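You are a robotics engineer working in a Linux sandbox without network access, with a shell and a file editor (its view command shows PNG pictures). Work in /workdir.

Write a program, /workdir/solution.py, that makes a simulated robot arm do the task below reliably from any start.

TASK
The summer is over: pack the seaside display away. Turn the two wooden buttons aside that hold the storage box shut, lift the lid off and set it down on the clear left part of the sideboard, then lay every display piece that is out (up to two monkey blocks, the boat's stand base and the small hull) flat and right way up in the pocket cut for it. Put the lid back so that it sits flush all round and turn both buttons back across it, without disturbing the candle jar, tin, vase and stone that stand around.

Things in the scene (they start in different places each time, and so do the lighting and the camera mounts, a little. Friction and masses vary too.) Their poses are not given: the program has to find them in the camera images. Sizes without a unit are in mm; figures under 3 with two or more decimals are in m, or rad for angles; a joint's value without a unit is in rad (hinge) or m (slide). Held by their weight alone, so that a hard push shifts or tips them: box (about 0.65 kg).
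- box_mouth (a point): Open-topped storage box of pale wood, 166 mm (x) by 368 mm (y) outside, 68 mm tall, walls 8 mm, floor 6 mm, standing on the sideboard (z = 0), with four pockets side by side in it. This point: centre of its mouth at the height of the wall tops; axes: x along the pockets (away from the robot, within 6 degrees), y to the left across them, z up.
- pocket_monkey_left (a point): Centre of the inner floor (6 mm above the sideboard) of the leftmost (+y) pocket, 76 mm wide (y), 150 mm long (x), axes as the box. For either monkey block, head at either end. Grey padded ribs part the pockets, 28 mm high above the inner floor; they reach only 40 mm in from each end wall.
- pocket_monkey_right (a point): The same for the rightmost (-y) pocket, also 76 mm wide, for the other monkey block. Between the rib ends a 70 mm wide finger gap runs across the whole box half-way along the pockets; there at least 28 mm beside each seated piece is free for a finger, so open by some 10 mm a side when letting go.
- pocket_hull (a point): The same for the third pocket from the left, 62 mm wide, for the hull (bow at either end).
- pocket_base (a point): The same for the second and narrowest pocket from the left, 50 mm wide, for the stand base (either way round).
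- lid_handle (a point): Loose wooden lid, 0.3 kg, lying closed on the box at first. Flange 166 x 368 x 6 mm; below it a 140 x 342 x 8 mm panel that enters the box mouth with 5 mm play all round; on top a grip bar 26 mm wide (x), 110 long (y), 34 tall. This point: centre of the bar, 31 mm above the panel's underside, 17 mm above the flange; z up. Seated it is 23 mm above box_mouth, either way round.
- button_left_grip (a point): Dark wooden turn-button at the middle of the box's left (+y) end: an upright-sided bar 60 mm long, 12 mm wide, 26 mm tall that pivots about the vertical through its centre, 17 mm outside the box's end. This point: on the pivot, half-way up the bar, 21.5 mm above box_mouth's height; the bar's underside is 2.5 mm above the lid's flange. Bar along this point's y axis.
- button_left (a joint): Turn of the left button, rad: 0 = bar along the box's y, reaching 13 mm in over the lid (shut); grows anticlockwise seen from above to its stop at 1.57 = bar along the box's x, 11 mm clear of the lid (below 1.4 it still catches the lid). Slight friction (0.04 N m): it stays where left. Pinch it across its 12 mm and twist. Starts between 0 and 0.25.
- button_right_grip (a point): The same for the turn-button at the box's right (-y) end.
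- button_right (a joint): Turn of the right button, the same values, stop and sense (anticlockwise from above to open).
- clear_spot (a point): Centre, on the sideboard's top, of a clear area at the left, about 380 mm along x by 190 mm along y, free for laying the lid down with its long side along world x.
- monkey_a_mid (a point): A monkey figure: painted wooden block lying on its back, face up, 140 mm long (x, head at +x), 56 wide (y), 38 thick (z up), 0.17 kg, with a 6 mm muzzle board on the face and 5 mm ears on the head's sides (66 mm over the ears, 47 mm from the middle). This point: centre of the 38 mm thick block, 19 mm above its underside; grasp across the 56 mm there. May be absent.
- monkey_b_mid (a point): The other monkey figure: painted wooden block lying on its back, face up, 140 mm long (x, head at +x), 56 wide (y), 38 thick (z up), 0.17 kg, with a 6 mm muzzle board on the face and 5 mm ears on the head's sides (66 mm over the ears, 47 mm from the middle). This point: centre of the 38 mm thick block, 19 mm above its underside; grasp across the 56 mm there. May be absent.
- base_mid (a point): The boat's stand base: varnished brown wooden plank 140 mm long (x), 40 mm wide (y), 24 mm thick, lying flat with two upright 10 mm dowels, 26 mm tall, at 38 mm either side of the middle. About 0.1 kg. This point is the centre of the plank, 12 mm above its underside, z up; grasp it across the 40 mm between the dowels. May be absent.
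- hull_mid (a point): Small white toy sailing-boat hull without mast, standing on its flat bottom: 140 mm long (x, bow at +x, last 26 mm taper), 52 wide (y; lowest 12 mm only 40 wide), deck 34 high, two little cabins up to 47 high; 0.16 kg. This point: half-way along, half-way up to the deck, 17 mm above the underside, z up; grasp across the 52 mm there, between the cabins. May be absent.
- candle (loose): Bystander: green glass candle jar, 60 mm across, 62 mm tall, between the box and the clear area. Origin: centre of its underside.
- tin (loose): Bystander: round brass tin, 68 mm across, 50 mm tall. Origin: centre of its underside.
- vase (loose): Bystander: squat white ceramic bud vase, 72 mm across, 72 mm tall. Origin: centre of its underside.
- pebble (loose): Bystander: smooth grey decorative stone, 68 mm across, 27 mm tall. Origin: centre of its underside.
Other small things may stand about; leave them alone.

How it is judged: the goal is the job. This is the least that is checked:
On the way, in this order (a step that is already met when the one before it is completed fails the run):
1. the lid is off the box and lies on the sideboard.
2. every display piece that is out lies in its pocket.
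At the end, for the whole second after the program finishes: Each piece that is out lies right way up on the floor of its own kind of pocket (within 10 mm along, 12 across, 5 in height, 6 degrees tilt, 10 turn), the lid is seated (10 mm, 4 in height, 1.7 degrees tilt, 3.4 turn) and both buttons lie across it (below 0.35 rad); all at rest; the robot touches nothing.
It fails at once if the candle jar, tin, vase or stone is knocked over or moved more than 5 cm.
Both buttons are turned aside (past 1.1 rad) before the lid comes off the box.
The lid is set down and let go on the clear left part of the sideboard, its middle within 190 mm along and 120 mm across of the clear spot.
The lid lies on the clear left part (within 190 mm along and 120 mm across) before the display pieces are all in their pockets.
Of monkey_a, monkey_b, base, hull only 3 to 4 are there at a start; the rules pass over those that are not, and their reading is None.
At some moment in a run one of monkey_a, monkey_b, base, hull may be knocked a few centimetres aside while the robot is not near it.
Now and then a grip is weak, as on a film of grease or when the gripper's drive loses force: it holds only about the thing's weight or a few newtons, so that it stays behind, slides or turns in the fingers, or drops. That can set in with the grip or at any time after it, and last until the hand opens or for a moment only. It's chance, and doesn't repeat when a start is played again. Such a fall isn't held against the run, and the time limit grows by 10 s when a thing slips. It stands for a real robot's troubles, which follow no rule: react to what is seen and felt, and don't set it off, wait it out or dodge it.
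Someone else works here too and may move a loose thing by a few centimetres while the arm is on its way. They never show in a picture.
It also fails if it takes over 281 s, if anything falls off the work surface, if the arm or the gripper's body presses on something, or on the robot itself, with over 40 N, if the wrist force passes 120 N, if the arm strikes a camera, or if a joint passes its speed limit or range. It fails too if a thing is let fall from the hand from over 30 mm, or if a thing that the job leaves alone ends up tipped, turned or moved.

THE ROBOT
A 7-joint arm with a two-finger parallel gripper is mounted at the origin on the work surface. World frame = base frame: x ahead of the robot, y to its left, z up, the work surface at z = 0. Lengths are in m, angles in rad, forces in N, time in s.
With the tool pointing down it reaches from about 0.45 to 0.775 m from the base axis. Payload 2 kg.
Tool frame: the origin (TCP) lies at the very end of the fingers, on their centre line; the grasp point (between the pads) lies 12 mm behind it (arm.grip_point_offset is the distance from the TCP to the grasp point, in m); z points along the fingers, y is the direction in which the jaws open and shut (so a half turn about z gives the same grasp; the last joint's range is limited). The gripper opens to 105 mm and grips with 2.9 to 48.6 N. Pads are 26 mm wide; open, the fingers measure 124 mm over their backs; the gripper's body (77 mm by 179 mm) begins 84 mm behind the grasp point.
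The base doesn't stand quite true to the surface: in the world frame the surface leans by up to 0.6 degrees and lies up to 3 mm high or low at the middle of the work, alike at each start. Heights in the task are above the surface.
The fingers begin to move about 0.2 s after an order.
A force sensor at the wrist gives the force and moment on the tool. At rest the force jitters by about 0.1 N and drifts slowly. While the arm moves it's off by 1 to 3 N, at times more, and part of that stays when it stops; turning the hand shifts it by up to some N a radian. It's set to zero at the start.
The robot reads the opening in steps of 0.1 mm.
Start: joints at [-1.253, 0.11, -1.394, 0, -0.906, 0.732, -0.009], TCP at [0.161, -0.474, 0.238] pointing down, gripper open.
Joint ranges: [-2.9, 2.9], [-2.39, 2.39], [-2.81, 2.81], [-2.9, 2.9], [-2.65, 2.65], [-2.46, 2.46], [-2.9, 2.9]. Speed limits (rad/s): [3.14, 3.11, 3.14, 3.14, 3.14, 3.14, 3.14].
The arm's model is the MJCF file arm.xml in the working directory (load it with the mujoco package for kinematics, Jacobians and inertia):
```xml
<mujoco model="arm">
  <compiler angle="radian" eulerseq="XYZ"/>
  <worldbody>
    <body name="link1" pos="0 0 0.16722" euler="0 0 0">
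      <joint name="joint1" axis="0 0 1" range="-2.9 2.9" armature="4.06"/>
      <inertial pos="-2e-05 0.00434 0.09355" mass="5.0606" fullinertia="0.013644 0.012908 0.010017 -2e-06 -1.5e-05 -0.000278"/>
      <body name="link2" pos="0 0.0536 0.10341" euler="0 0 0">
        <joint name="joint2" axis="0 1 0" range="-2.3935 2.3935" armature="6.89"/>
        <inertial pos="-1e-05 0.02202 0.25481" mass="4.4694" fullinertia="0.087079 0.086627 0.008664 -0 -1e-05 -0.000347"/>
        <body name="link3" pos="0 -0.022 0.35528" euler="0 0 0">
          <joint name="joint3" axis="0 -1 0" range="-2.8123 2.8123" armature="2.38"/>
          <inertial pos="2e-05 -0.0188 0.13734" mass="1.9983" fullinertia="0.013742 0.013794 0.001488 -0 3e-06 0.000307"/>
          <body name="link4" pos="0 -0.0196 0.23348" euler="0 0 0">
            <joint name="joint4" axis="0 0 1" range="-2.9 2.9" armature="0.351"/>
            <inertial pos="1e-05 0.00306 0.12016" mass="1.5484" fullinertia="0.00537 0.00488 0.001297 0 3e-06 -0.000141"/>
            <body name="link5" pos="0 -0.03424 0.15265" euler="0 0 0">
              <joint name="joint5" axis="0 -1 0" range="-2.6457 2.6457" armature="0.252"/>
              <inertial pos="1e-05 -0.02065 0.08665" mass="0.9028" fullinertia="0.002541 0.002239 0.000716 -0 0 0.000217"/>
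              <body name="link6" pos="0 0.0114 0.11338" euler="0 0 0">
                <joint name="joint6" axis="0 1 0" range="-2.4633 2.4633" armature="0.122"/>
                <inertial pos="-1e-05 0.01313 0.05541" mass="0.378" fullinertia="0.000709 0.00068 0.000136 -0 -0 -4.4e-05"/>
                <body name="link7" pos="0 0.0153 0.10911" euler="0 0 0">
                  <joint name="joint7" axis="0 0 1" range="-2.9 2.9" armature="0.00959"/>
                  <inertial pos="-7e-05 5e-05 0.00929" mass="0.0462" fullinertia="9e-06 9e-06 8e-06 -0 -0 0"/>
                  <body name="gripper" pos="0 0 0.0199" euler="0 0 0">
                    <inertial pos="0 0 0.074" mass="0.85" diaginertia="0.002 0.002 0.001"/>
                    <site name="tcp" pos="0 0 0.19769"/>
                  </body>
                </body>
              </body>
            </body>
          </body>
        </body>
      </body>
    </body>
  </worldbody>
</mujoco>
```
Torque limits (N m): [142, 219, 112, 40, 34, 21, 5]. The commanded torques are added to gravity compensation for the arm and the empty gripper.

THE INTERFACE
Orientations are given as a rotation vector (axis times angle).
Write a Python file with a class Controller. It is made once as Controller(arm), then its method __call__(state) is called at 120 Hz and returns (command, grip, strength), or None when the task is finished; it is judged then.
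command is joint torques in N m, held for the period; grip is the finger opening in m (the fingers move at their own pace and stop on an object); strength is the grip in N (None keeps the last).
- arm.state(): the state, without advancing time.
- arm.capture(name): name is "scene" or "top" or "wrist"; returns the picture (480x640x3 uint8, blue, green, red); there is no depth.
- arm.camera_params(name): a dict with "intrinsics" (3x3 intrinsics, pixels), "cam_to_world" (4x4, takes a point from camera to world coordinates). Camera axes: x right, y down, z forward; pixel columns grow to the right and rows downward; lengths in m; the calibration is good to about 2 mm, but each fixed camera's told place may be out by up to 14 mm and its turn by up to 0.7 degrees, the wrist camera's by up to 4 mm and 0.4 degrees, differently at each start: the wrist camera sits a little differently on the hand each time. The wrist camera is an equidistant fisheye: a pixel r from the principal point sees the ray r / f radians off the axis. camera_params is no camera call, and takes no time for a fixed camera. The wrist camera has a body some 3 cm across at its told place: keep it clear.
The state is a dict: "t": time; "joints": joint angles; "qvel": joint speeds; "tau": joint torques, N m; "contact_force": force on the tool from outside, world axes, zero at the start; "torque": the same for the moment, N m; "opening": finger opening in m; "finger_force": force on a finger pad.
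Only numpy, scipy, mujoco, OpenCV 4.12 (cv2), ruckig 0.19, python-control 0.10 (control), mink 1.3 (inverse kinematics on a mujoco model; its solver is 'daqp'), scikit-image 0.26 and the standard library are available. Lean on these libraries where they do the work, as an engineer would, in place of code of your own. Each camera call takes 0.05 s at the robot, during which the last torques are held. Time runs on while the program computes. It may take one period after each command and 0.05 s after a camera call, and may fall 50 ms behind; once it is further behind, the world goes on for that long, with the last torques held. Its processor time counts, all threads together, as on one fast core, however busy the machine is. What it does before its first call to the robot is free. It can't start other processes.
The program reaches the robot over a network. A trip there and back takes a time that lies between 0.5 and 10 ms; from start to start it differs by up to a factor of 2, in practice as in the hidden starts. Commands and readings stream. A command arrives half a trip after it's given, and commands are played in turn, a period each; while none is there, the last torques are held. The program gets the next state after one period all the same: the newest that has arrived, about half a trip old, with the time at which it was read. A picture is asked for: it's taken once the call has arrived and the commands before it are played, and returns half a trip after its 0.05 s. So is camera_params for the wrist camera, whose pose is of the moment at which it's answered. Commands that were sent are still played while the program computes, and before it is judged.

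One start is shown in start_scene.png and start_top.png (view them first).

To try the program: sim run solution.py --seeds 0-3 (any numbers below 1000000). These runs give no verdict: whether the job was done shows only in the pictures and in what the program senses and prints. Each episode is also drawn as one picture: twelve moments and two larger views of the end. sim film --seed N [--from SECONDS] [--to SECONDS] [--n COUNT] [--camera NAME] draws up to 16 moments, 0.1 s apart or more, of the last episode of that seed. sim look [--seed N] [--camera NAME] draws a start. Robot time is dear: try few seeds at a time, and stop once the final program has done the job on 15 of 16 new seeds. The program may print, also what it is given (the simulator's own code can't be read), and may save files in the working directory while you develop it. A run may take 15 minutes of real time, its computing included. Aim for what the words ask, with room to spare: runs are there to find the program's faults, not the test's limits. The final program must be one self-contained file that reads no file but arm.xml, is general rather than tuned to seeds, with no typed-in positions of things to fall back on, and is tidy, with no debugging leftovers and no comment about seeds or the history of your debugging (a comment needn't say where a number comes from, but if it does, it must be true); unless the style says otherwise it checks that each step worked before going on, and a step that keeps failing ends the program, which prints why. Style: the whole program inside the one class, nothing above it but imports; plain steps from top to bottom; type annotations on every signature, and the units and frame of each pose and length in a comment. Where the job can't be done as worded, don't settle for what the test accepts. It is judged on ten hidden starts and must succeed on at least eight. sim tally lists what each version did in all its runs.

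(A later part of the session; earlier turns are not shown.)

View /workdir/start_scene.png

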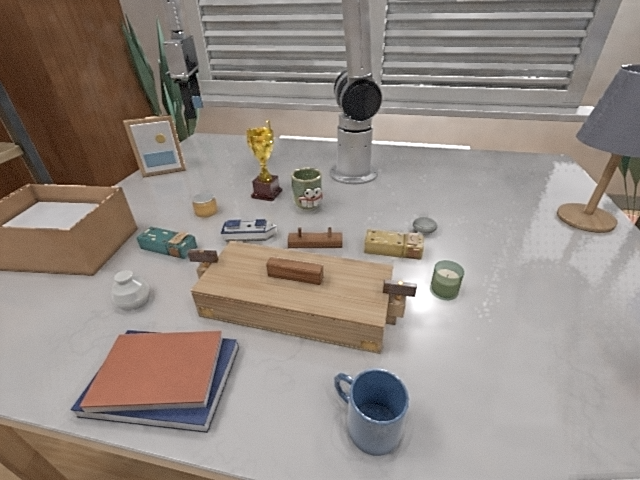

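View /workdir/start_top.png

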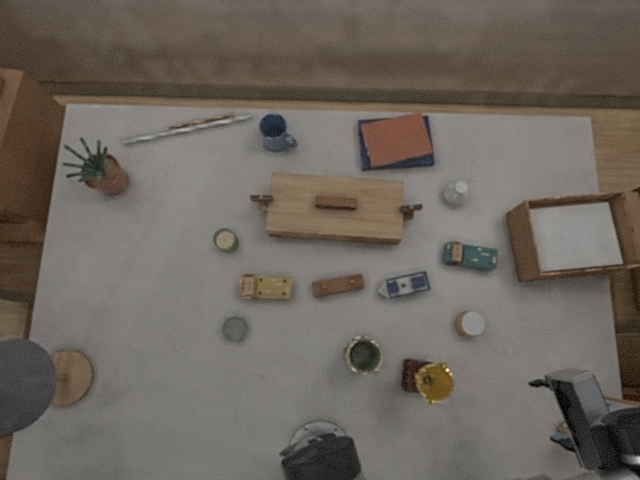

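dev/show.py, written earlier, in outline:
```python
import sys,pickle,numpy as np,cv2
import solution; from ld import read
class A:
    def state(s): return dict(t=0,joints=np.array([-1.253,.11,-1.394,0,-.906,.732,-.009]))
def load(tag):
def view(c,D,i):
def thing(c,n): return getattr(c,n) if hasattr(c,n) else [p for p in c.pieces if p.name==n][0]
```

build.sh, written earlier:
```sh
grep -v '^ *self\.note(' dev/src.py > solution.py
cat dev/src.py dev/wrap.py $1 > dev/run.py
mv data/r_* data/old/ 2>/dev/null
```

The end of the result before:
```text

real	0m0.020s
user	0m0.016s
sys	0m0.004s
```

```bash
cd /workdir && echo true >> dev/build.sh; sed -n 60,80p solution.py; cat > dev/fuzz.py <<'E'
import sys,time; sys.path[:0]=['.','dev']
import cv2,mujoco,numpy as np, solution, v15
class A:
    def state(s): return dict(t=0,joints=np.array([-1.253,.11,-1.394,0,-.906,.732,-.009]),opening=.05)
def run(mod,N):
    c=mod.Controller(A()); r=np.random.default_rng(1); err=0; T=[]; miss=0; vmax=np.zeros(6); amax=np.zeros(6); goal=c.hand_goal()
    sp=lambda: np.array(c.setpoint if hasattr(c,'setpoint') else c.path.current_position)
    for i in range(N):
        k=r.integers(4)
        if k==0: goal=c.pose(r.uniform(.45,.6),r.uniform(-.2,.2),r.uniform(0,.2),*r.normal(0,.05,2))@c.pose(rz=r.uniform(-1.5,1.5))
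        elif k==1: goal=goal@c.pose(z=0.0)
        else: goal=c.hand_goal()@c.pose(*(r.normal(size=6)*10**r.uniform(-17,-1.5)*(r.random(6)<.6)))
        stop=r.integers(0,60) if r.random()<.4 else -1; c.load[:]=0; P=[sp()]*2; g=c.move(goal,speed=r.choice([.3,.3,.12] if k<2 else [.3,.05,.015,.008]),press=4.)
        try:
            n=0
            while True:
                next(g); P.append(sp()); n+=1
                if n==stop: c.load[2]=9
                assert n<20000
        except StopIteration as e:
            P+=[sp()]*2; P=np.array(P); assert np.isfinite(P).all()
            vmax=np.maximum(vmax,np.abs(np.diff(P,axis=0)).max(0)*120); amax=np.maximum(amax,np.abs(np.diff(P,2,axis=0)).max(0)*14400)
            if e.value: miss=max(miss,np.abs(sp()-c.coordinates(goal)).max())
            T.append(n)
        except Exception as e:
            err+=1; name=type(e).__mro__; c=mod.Controller(A())
    print(mod.__name__,'errors',err,name if err else '','mean steps',np.mean(T),'miss',miss,'v',vmax.round(2),'a',amax.round(1))
run(v15,6000); run(solution,100000)
E
time python dev/fuzz.py
```

```text
        self.held = None  # the thing in the fingers

        self.robot = mujoco.MjModel.from_xml_path("arm.xml")
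        self.robot.opt.gravity[:] = 0  # the robot compensates for gravity itself
        self.data = mujoco.MjData(self.robot)
        self.joints = mink.Configuration(self.robot)
        self.tool_task = mink.FrameTask("tcp", "site", position_cost=1.0, orientation_cost=0.5)
        self.posture_task = mink.PostureTask(self.robot, 1e-3 * np.array([0, 1, 1, 5, 1, 1, 0]))
        self.joint_limits = [mink.ConfigurationLimit(self.robot, min_distance_from_limits=0.05),
                             mink.VelocityLimit(self.robot, {f"joint{number}": 2.2 for number in range(1, 8)})]

        self.arm, self.state = arm, arm.state()
        self.joints.update(self.state["joints"])
        self.posture_task.set_target(self.state["joints"])
        self.setpoint = self.coordinates(self.hand())  # m and rad, world: where the hand is told to be
        self.joint_speed, self.integral = np.zeros(7), np.zeros(7)  # rad/s, N m
        self.load = np.zeros(6)  # N and N m, world axes: smoothed force and moment on the tool
        self.grip, self.strength, self.resting = 0.1, 25.0, False  # m of opening, N
        self.steps = self.job()

    def __call__(self, state: dict[str, Any]) -> tuple[np.ndarray, float, float] | None:
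v15 errors 10 (<class 'ruckig.RuckigError'>, <class 'Exception'>, <class 'BaseException'>, <class 'object'>) mean steps 37.434724540901506 miss 9.800332656517696e-09 v [0.3  0.3  0.3  1.4  0.55 0.54] a [ 3.  3.  3. 10.  5.  5.]
solution errors 0  mean steps 35.82085 miss 3.963654209127032e-05 v [0.3  0.3  0.3  1.4  0.59 0.56] a [ 3.  3.  3. 12.  6.  6.]

real	2m4.868s
user	2m5.244s
sys	0m0.152s
```

```bash
cd /workdir && sim film --seed 105 --from 44 --to 55 --n 16 --camera wrist; sim film --seed 111 --from 78 --to 87 --n 16 --camera wrist; sim film --seed 106 --from 77 --to 86 --n 16 --camera wrist; sim film --seed 101 --from 60 --to 69 --n 16 --camera wrist
```

```text
picture: /workdir/pics/part_3_105.png
picture: /workdir/pics/part_4_111.png
picture: /workdir/pics/part_5_106.png
picture: /workdir/pics/part_6_101.png
```

View /workdir/pics/part_3_105.png

View /workdir/pics/part_4_111.png

View /workdir/pics/part_5_106.png

View /workdir/pics/part_6_101.png

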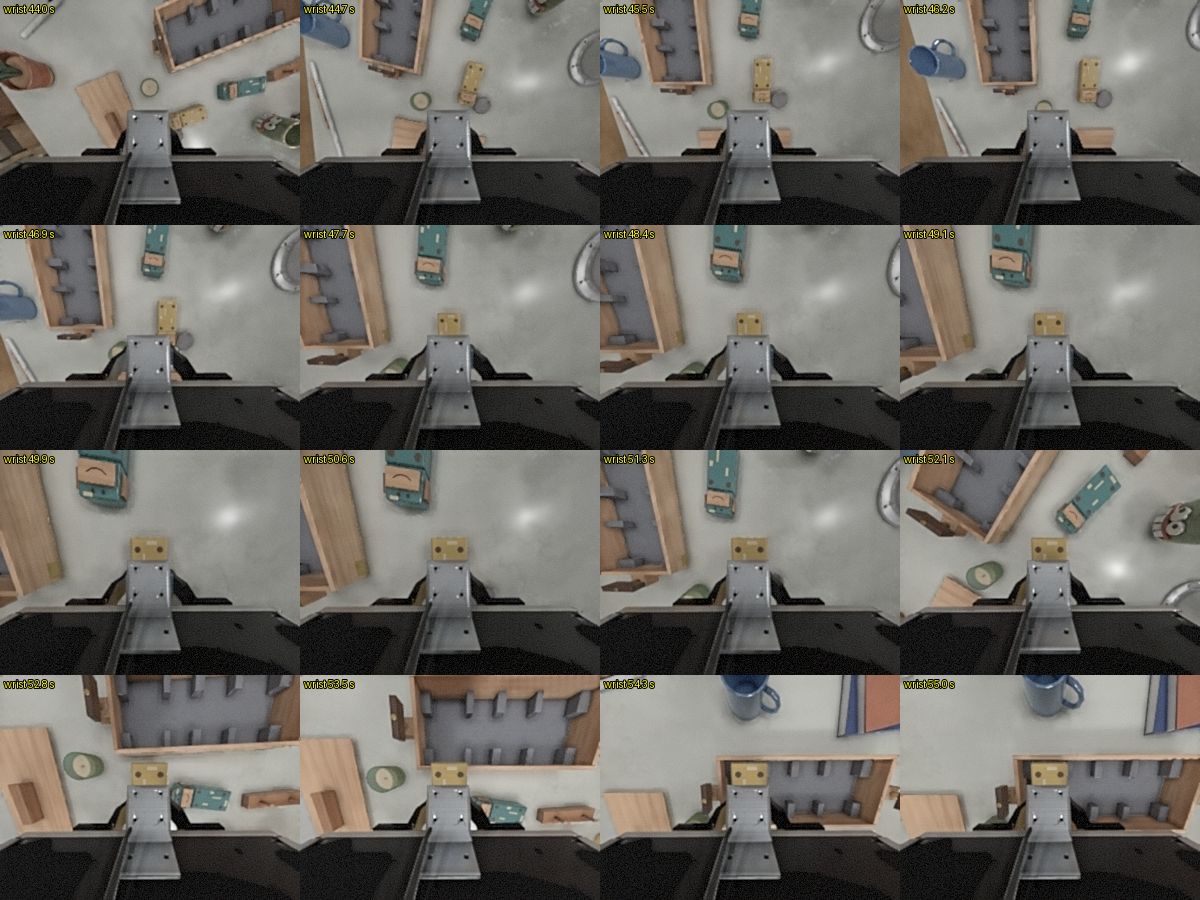

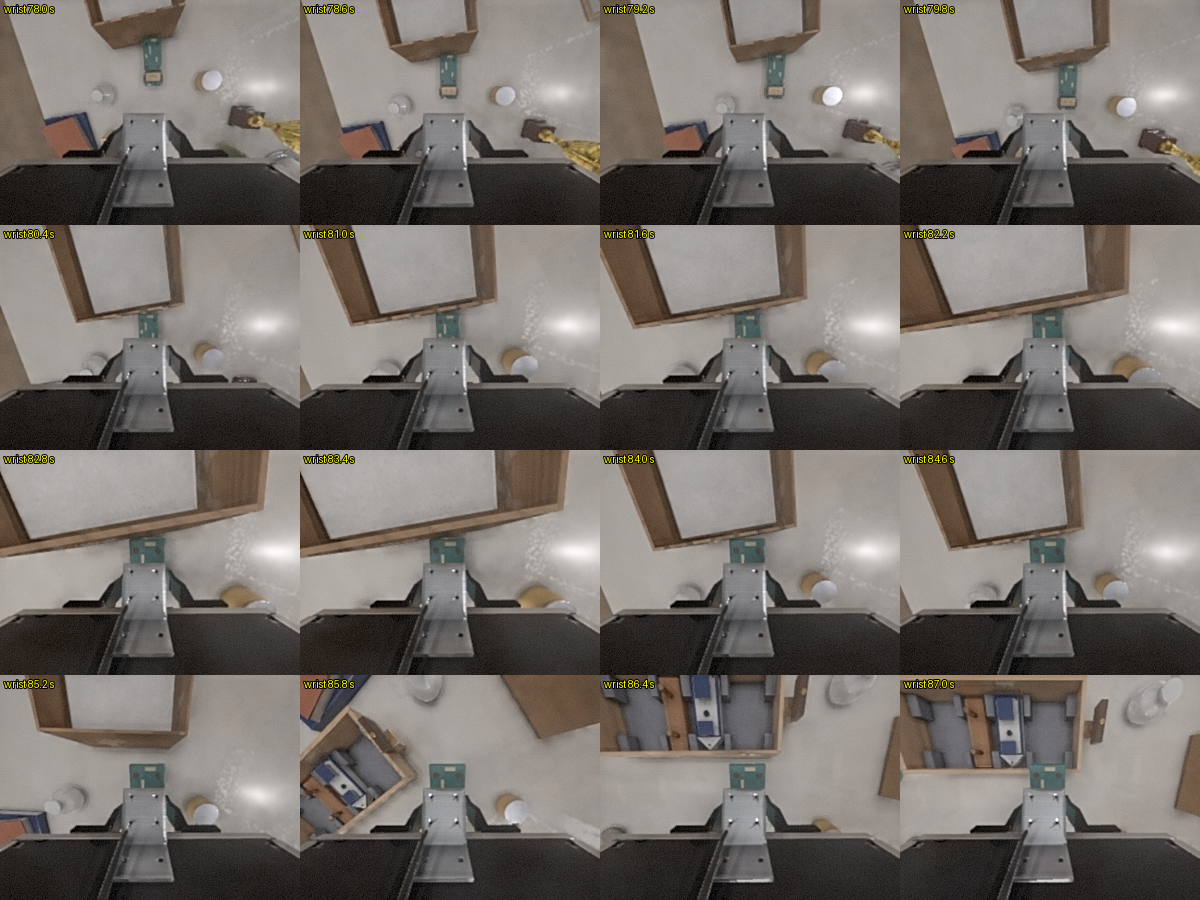

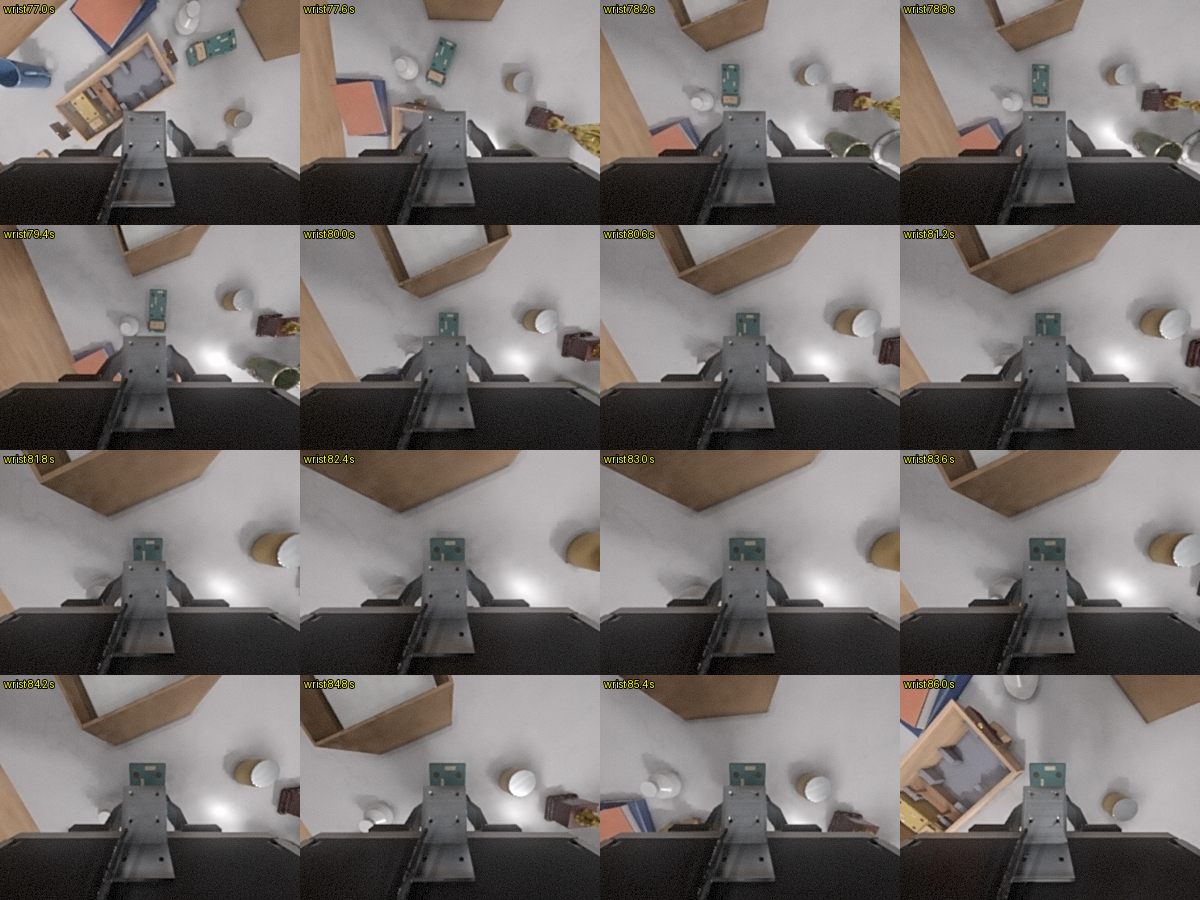

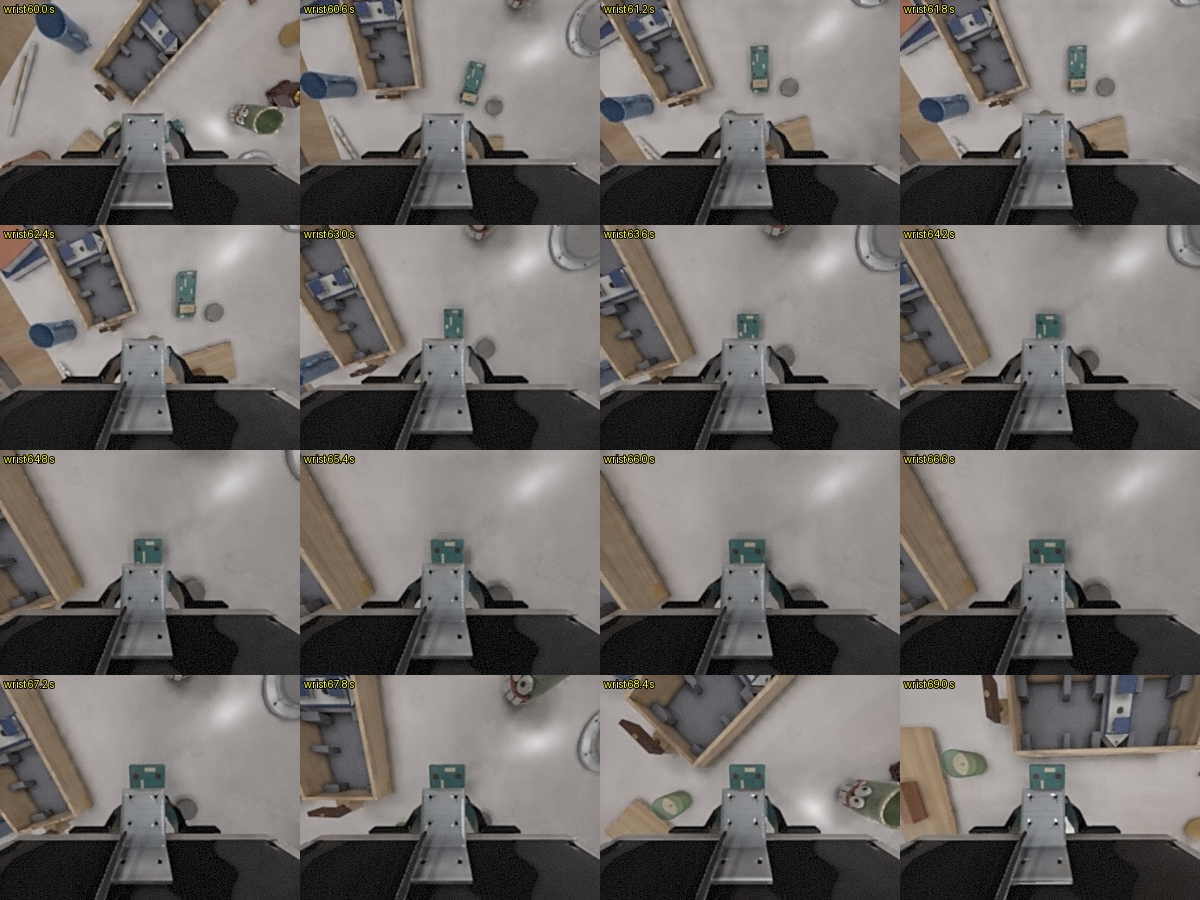

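```bash
cd /workdir && cp data/old/r_949_979.* data/ && cat > dev/q.py <<'E'
import sys; sys.path[:0]=['.','dev']
from show import *
D,c=load('949_979'); s=D['shots'][5]; print((np.linalg.inv(s['hand'])@s['told']['cam_to_world']).round(3)); print(s['told']['intrinsics'])
I=[]
for i,s in enumerate(D['shots']):
    if s['hand'][1,3]<-.2: print(i,s['hand'][:3,3].round(2),round(c.yaw(s['hand']),2))
print(D['shots'][0]['told'])
E
python dev/q.py; sim film --seed 111 --from 82.5 --to 83.5 --n 1 --camera scene;  sim film --seed 111 --from 82.9 --to 83.5 --n 1 --camera wrist; sim film --seed 111 --from 84.5 --to 84.7 --n 1 --camera wrist
```

```text
[[ 0.001 -0.972 -0.235  0.07 ]
 [-1.    -0.001  0.    -0.004]
 [-0.001  0.235 -0.972  0.177]
 [ 0.     0.     0.     1.   ]]
[[372.1823913    0.         314.84102389]
 [  0.         372.1823913  240.13203693]
 [  0.           0.           1.        ]]
0 [ 0.16 -0.47  0.24] -1.24
6 [ 0.55 -0.23  0.16] -0.13
{'intrinsics': array([[441.07206496,   0.        , 322.24722352],
       [  0.        , 441.07206496, 245.57960696],
       [  0.        ,   0.        ,   1.        ]]), 'cam_to_world': array([[-3.07968287e-02, -9.77500353e-01,  2.08673464e-01,
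         2.94879906e-01],
       [-9.99525232e-01,  2.99237091e-02, -7.34051695e-03,
        -2.08301236e-03],
       [ 9.31073859e-04, -2.08800457e-01, -9.77957822e-01,
         1.20038490e+00],
       [ 0.00000000e+00,  0.00000000e+00,  0.00000000e+00,
         1.00000000e+00]])}
picture: /workdir/pics/part_7_111.png
picture: /workdir/pics/part_8_111.png
picture: /workdir/pics/part_9_111.png
```

```bash
cd /workdir && rm -f data/r_*; python -m py_compile solution.py && awk 'length>120' solution.py | wc -l; grep -c "note(" solution.py; md5sum solution.py; sim run solution.py --seeds 110,112-115
```

```text
0
0
1a603b39a0fc88158826279c2b4f66d5  solution.py
seed 110: ran (126.89 s, 3.95 s of it while the program computed)
  peaks (forces smoothed over 0.04 s; joint_speed as a share of its limit): {'wrist_N': 9.76, 'joint_speed': 0.57}; upsets: ['monkey_b knocked at 50.0 s']
  printed:
    Packed away and buttoned shut after 125 s.
seed 112: ran (143.77 s, 4.49 s of it while the program computed)
  peaks (forces smoothed over 0.04 s; joint_speed as a share of its limit): {'wrist_N': 8.22, 'joint_speed': 0.58}; upsets: ['monkey_a knocked at 57.1 s']
  printed:
    Packed away and buttoned shut after 142 s.
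seed 113: ran (127.78 s, 3.32 s of it while the program computed)
  peaks (forces smoothed over 0.04 s; joint_speed as a share of its limit): {'wrist_N': 7.53, 'joint_speed': 0.59}
  printed:
    Packed away and buttoned shut after 126 s.
seed 114: ran (168.1 s, 4.91 s of it while the program computed)
  peaks (forces smoothed over 0.04 s; joint_speed as a share of its limit): {'wrist_N': 8.28, 'joint_speed': 0.63}; upsets: ['monkey_a knocked at 8.9 s']
  printed:
    Packed away and buttoned shut after 167 s.
seed 115: ran (153.41 s, 3.19 s of it while the program computed)
  peaks (forces smoothed over 0.04 s; joint_speed as a share of its limit): {'wrist_N': 8.82, 'joint_speed': 0.62}; upsets: ['monkey_a knocked at 34.2 s']
  printed:
    Packed away and buttoned shut after 152 s.
seed 110 drawn, picture: /workdir/pics/film_45_110.png
seed 112 drawn, picture: /workdir/pics/film_45_112.png
seed 113 drawn, picture: /workdir/pics/film_45_113.png
seed 114 drawn, picture: /workdir/pics/film_45_114.png
seed 115 drawn, picture: /workdir/pics/film_45_115.png
5 run
```

View /workdir/pics/film_45_110.png

View /workdir/pics/film_45_112.png

View /workdir/pics/film_45_113.png

View /workdir/pics/film_45_114.png

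View /workdir/pics/film_45_115.png

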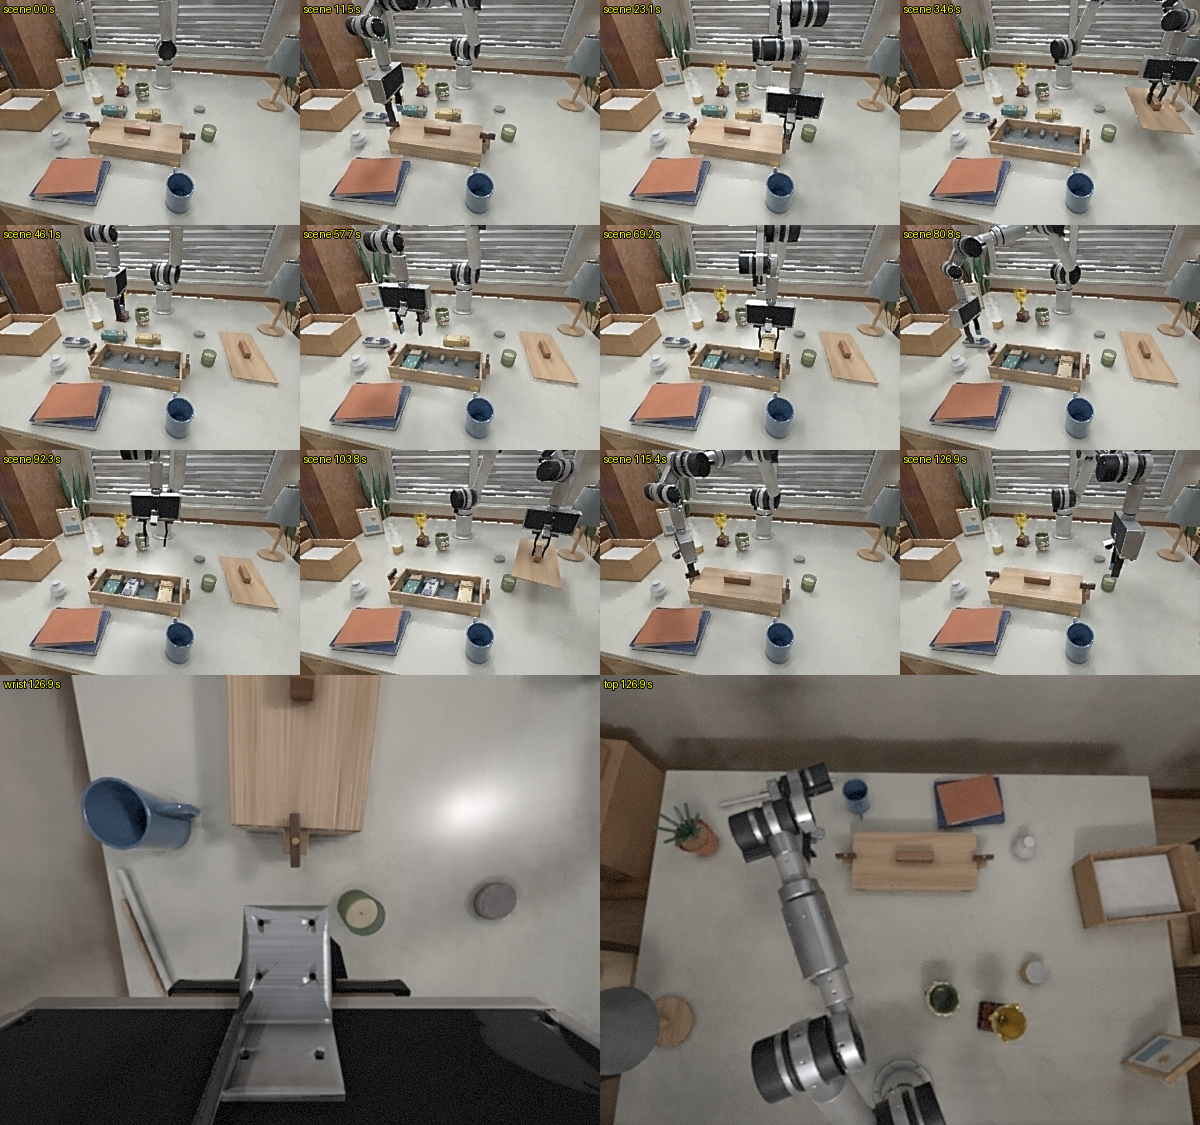

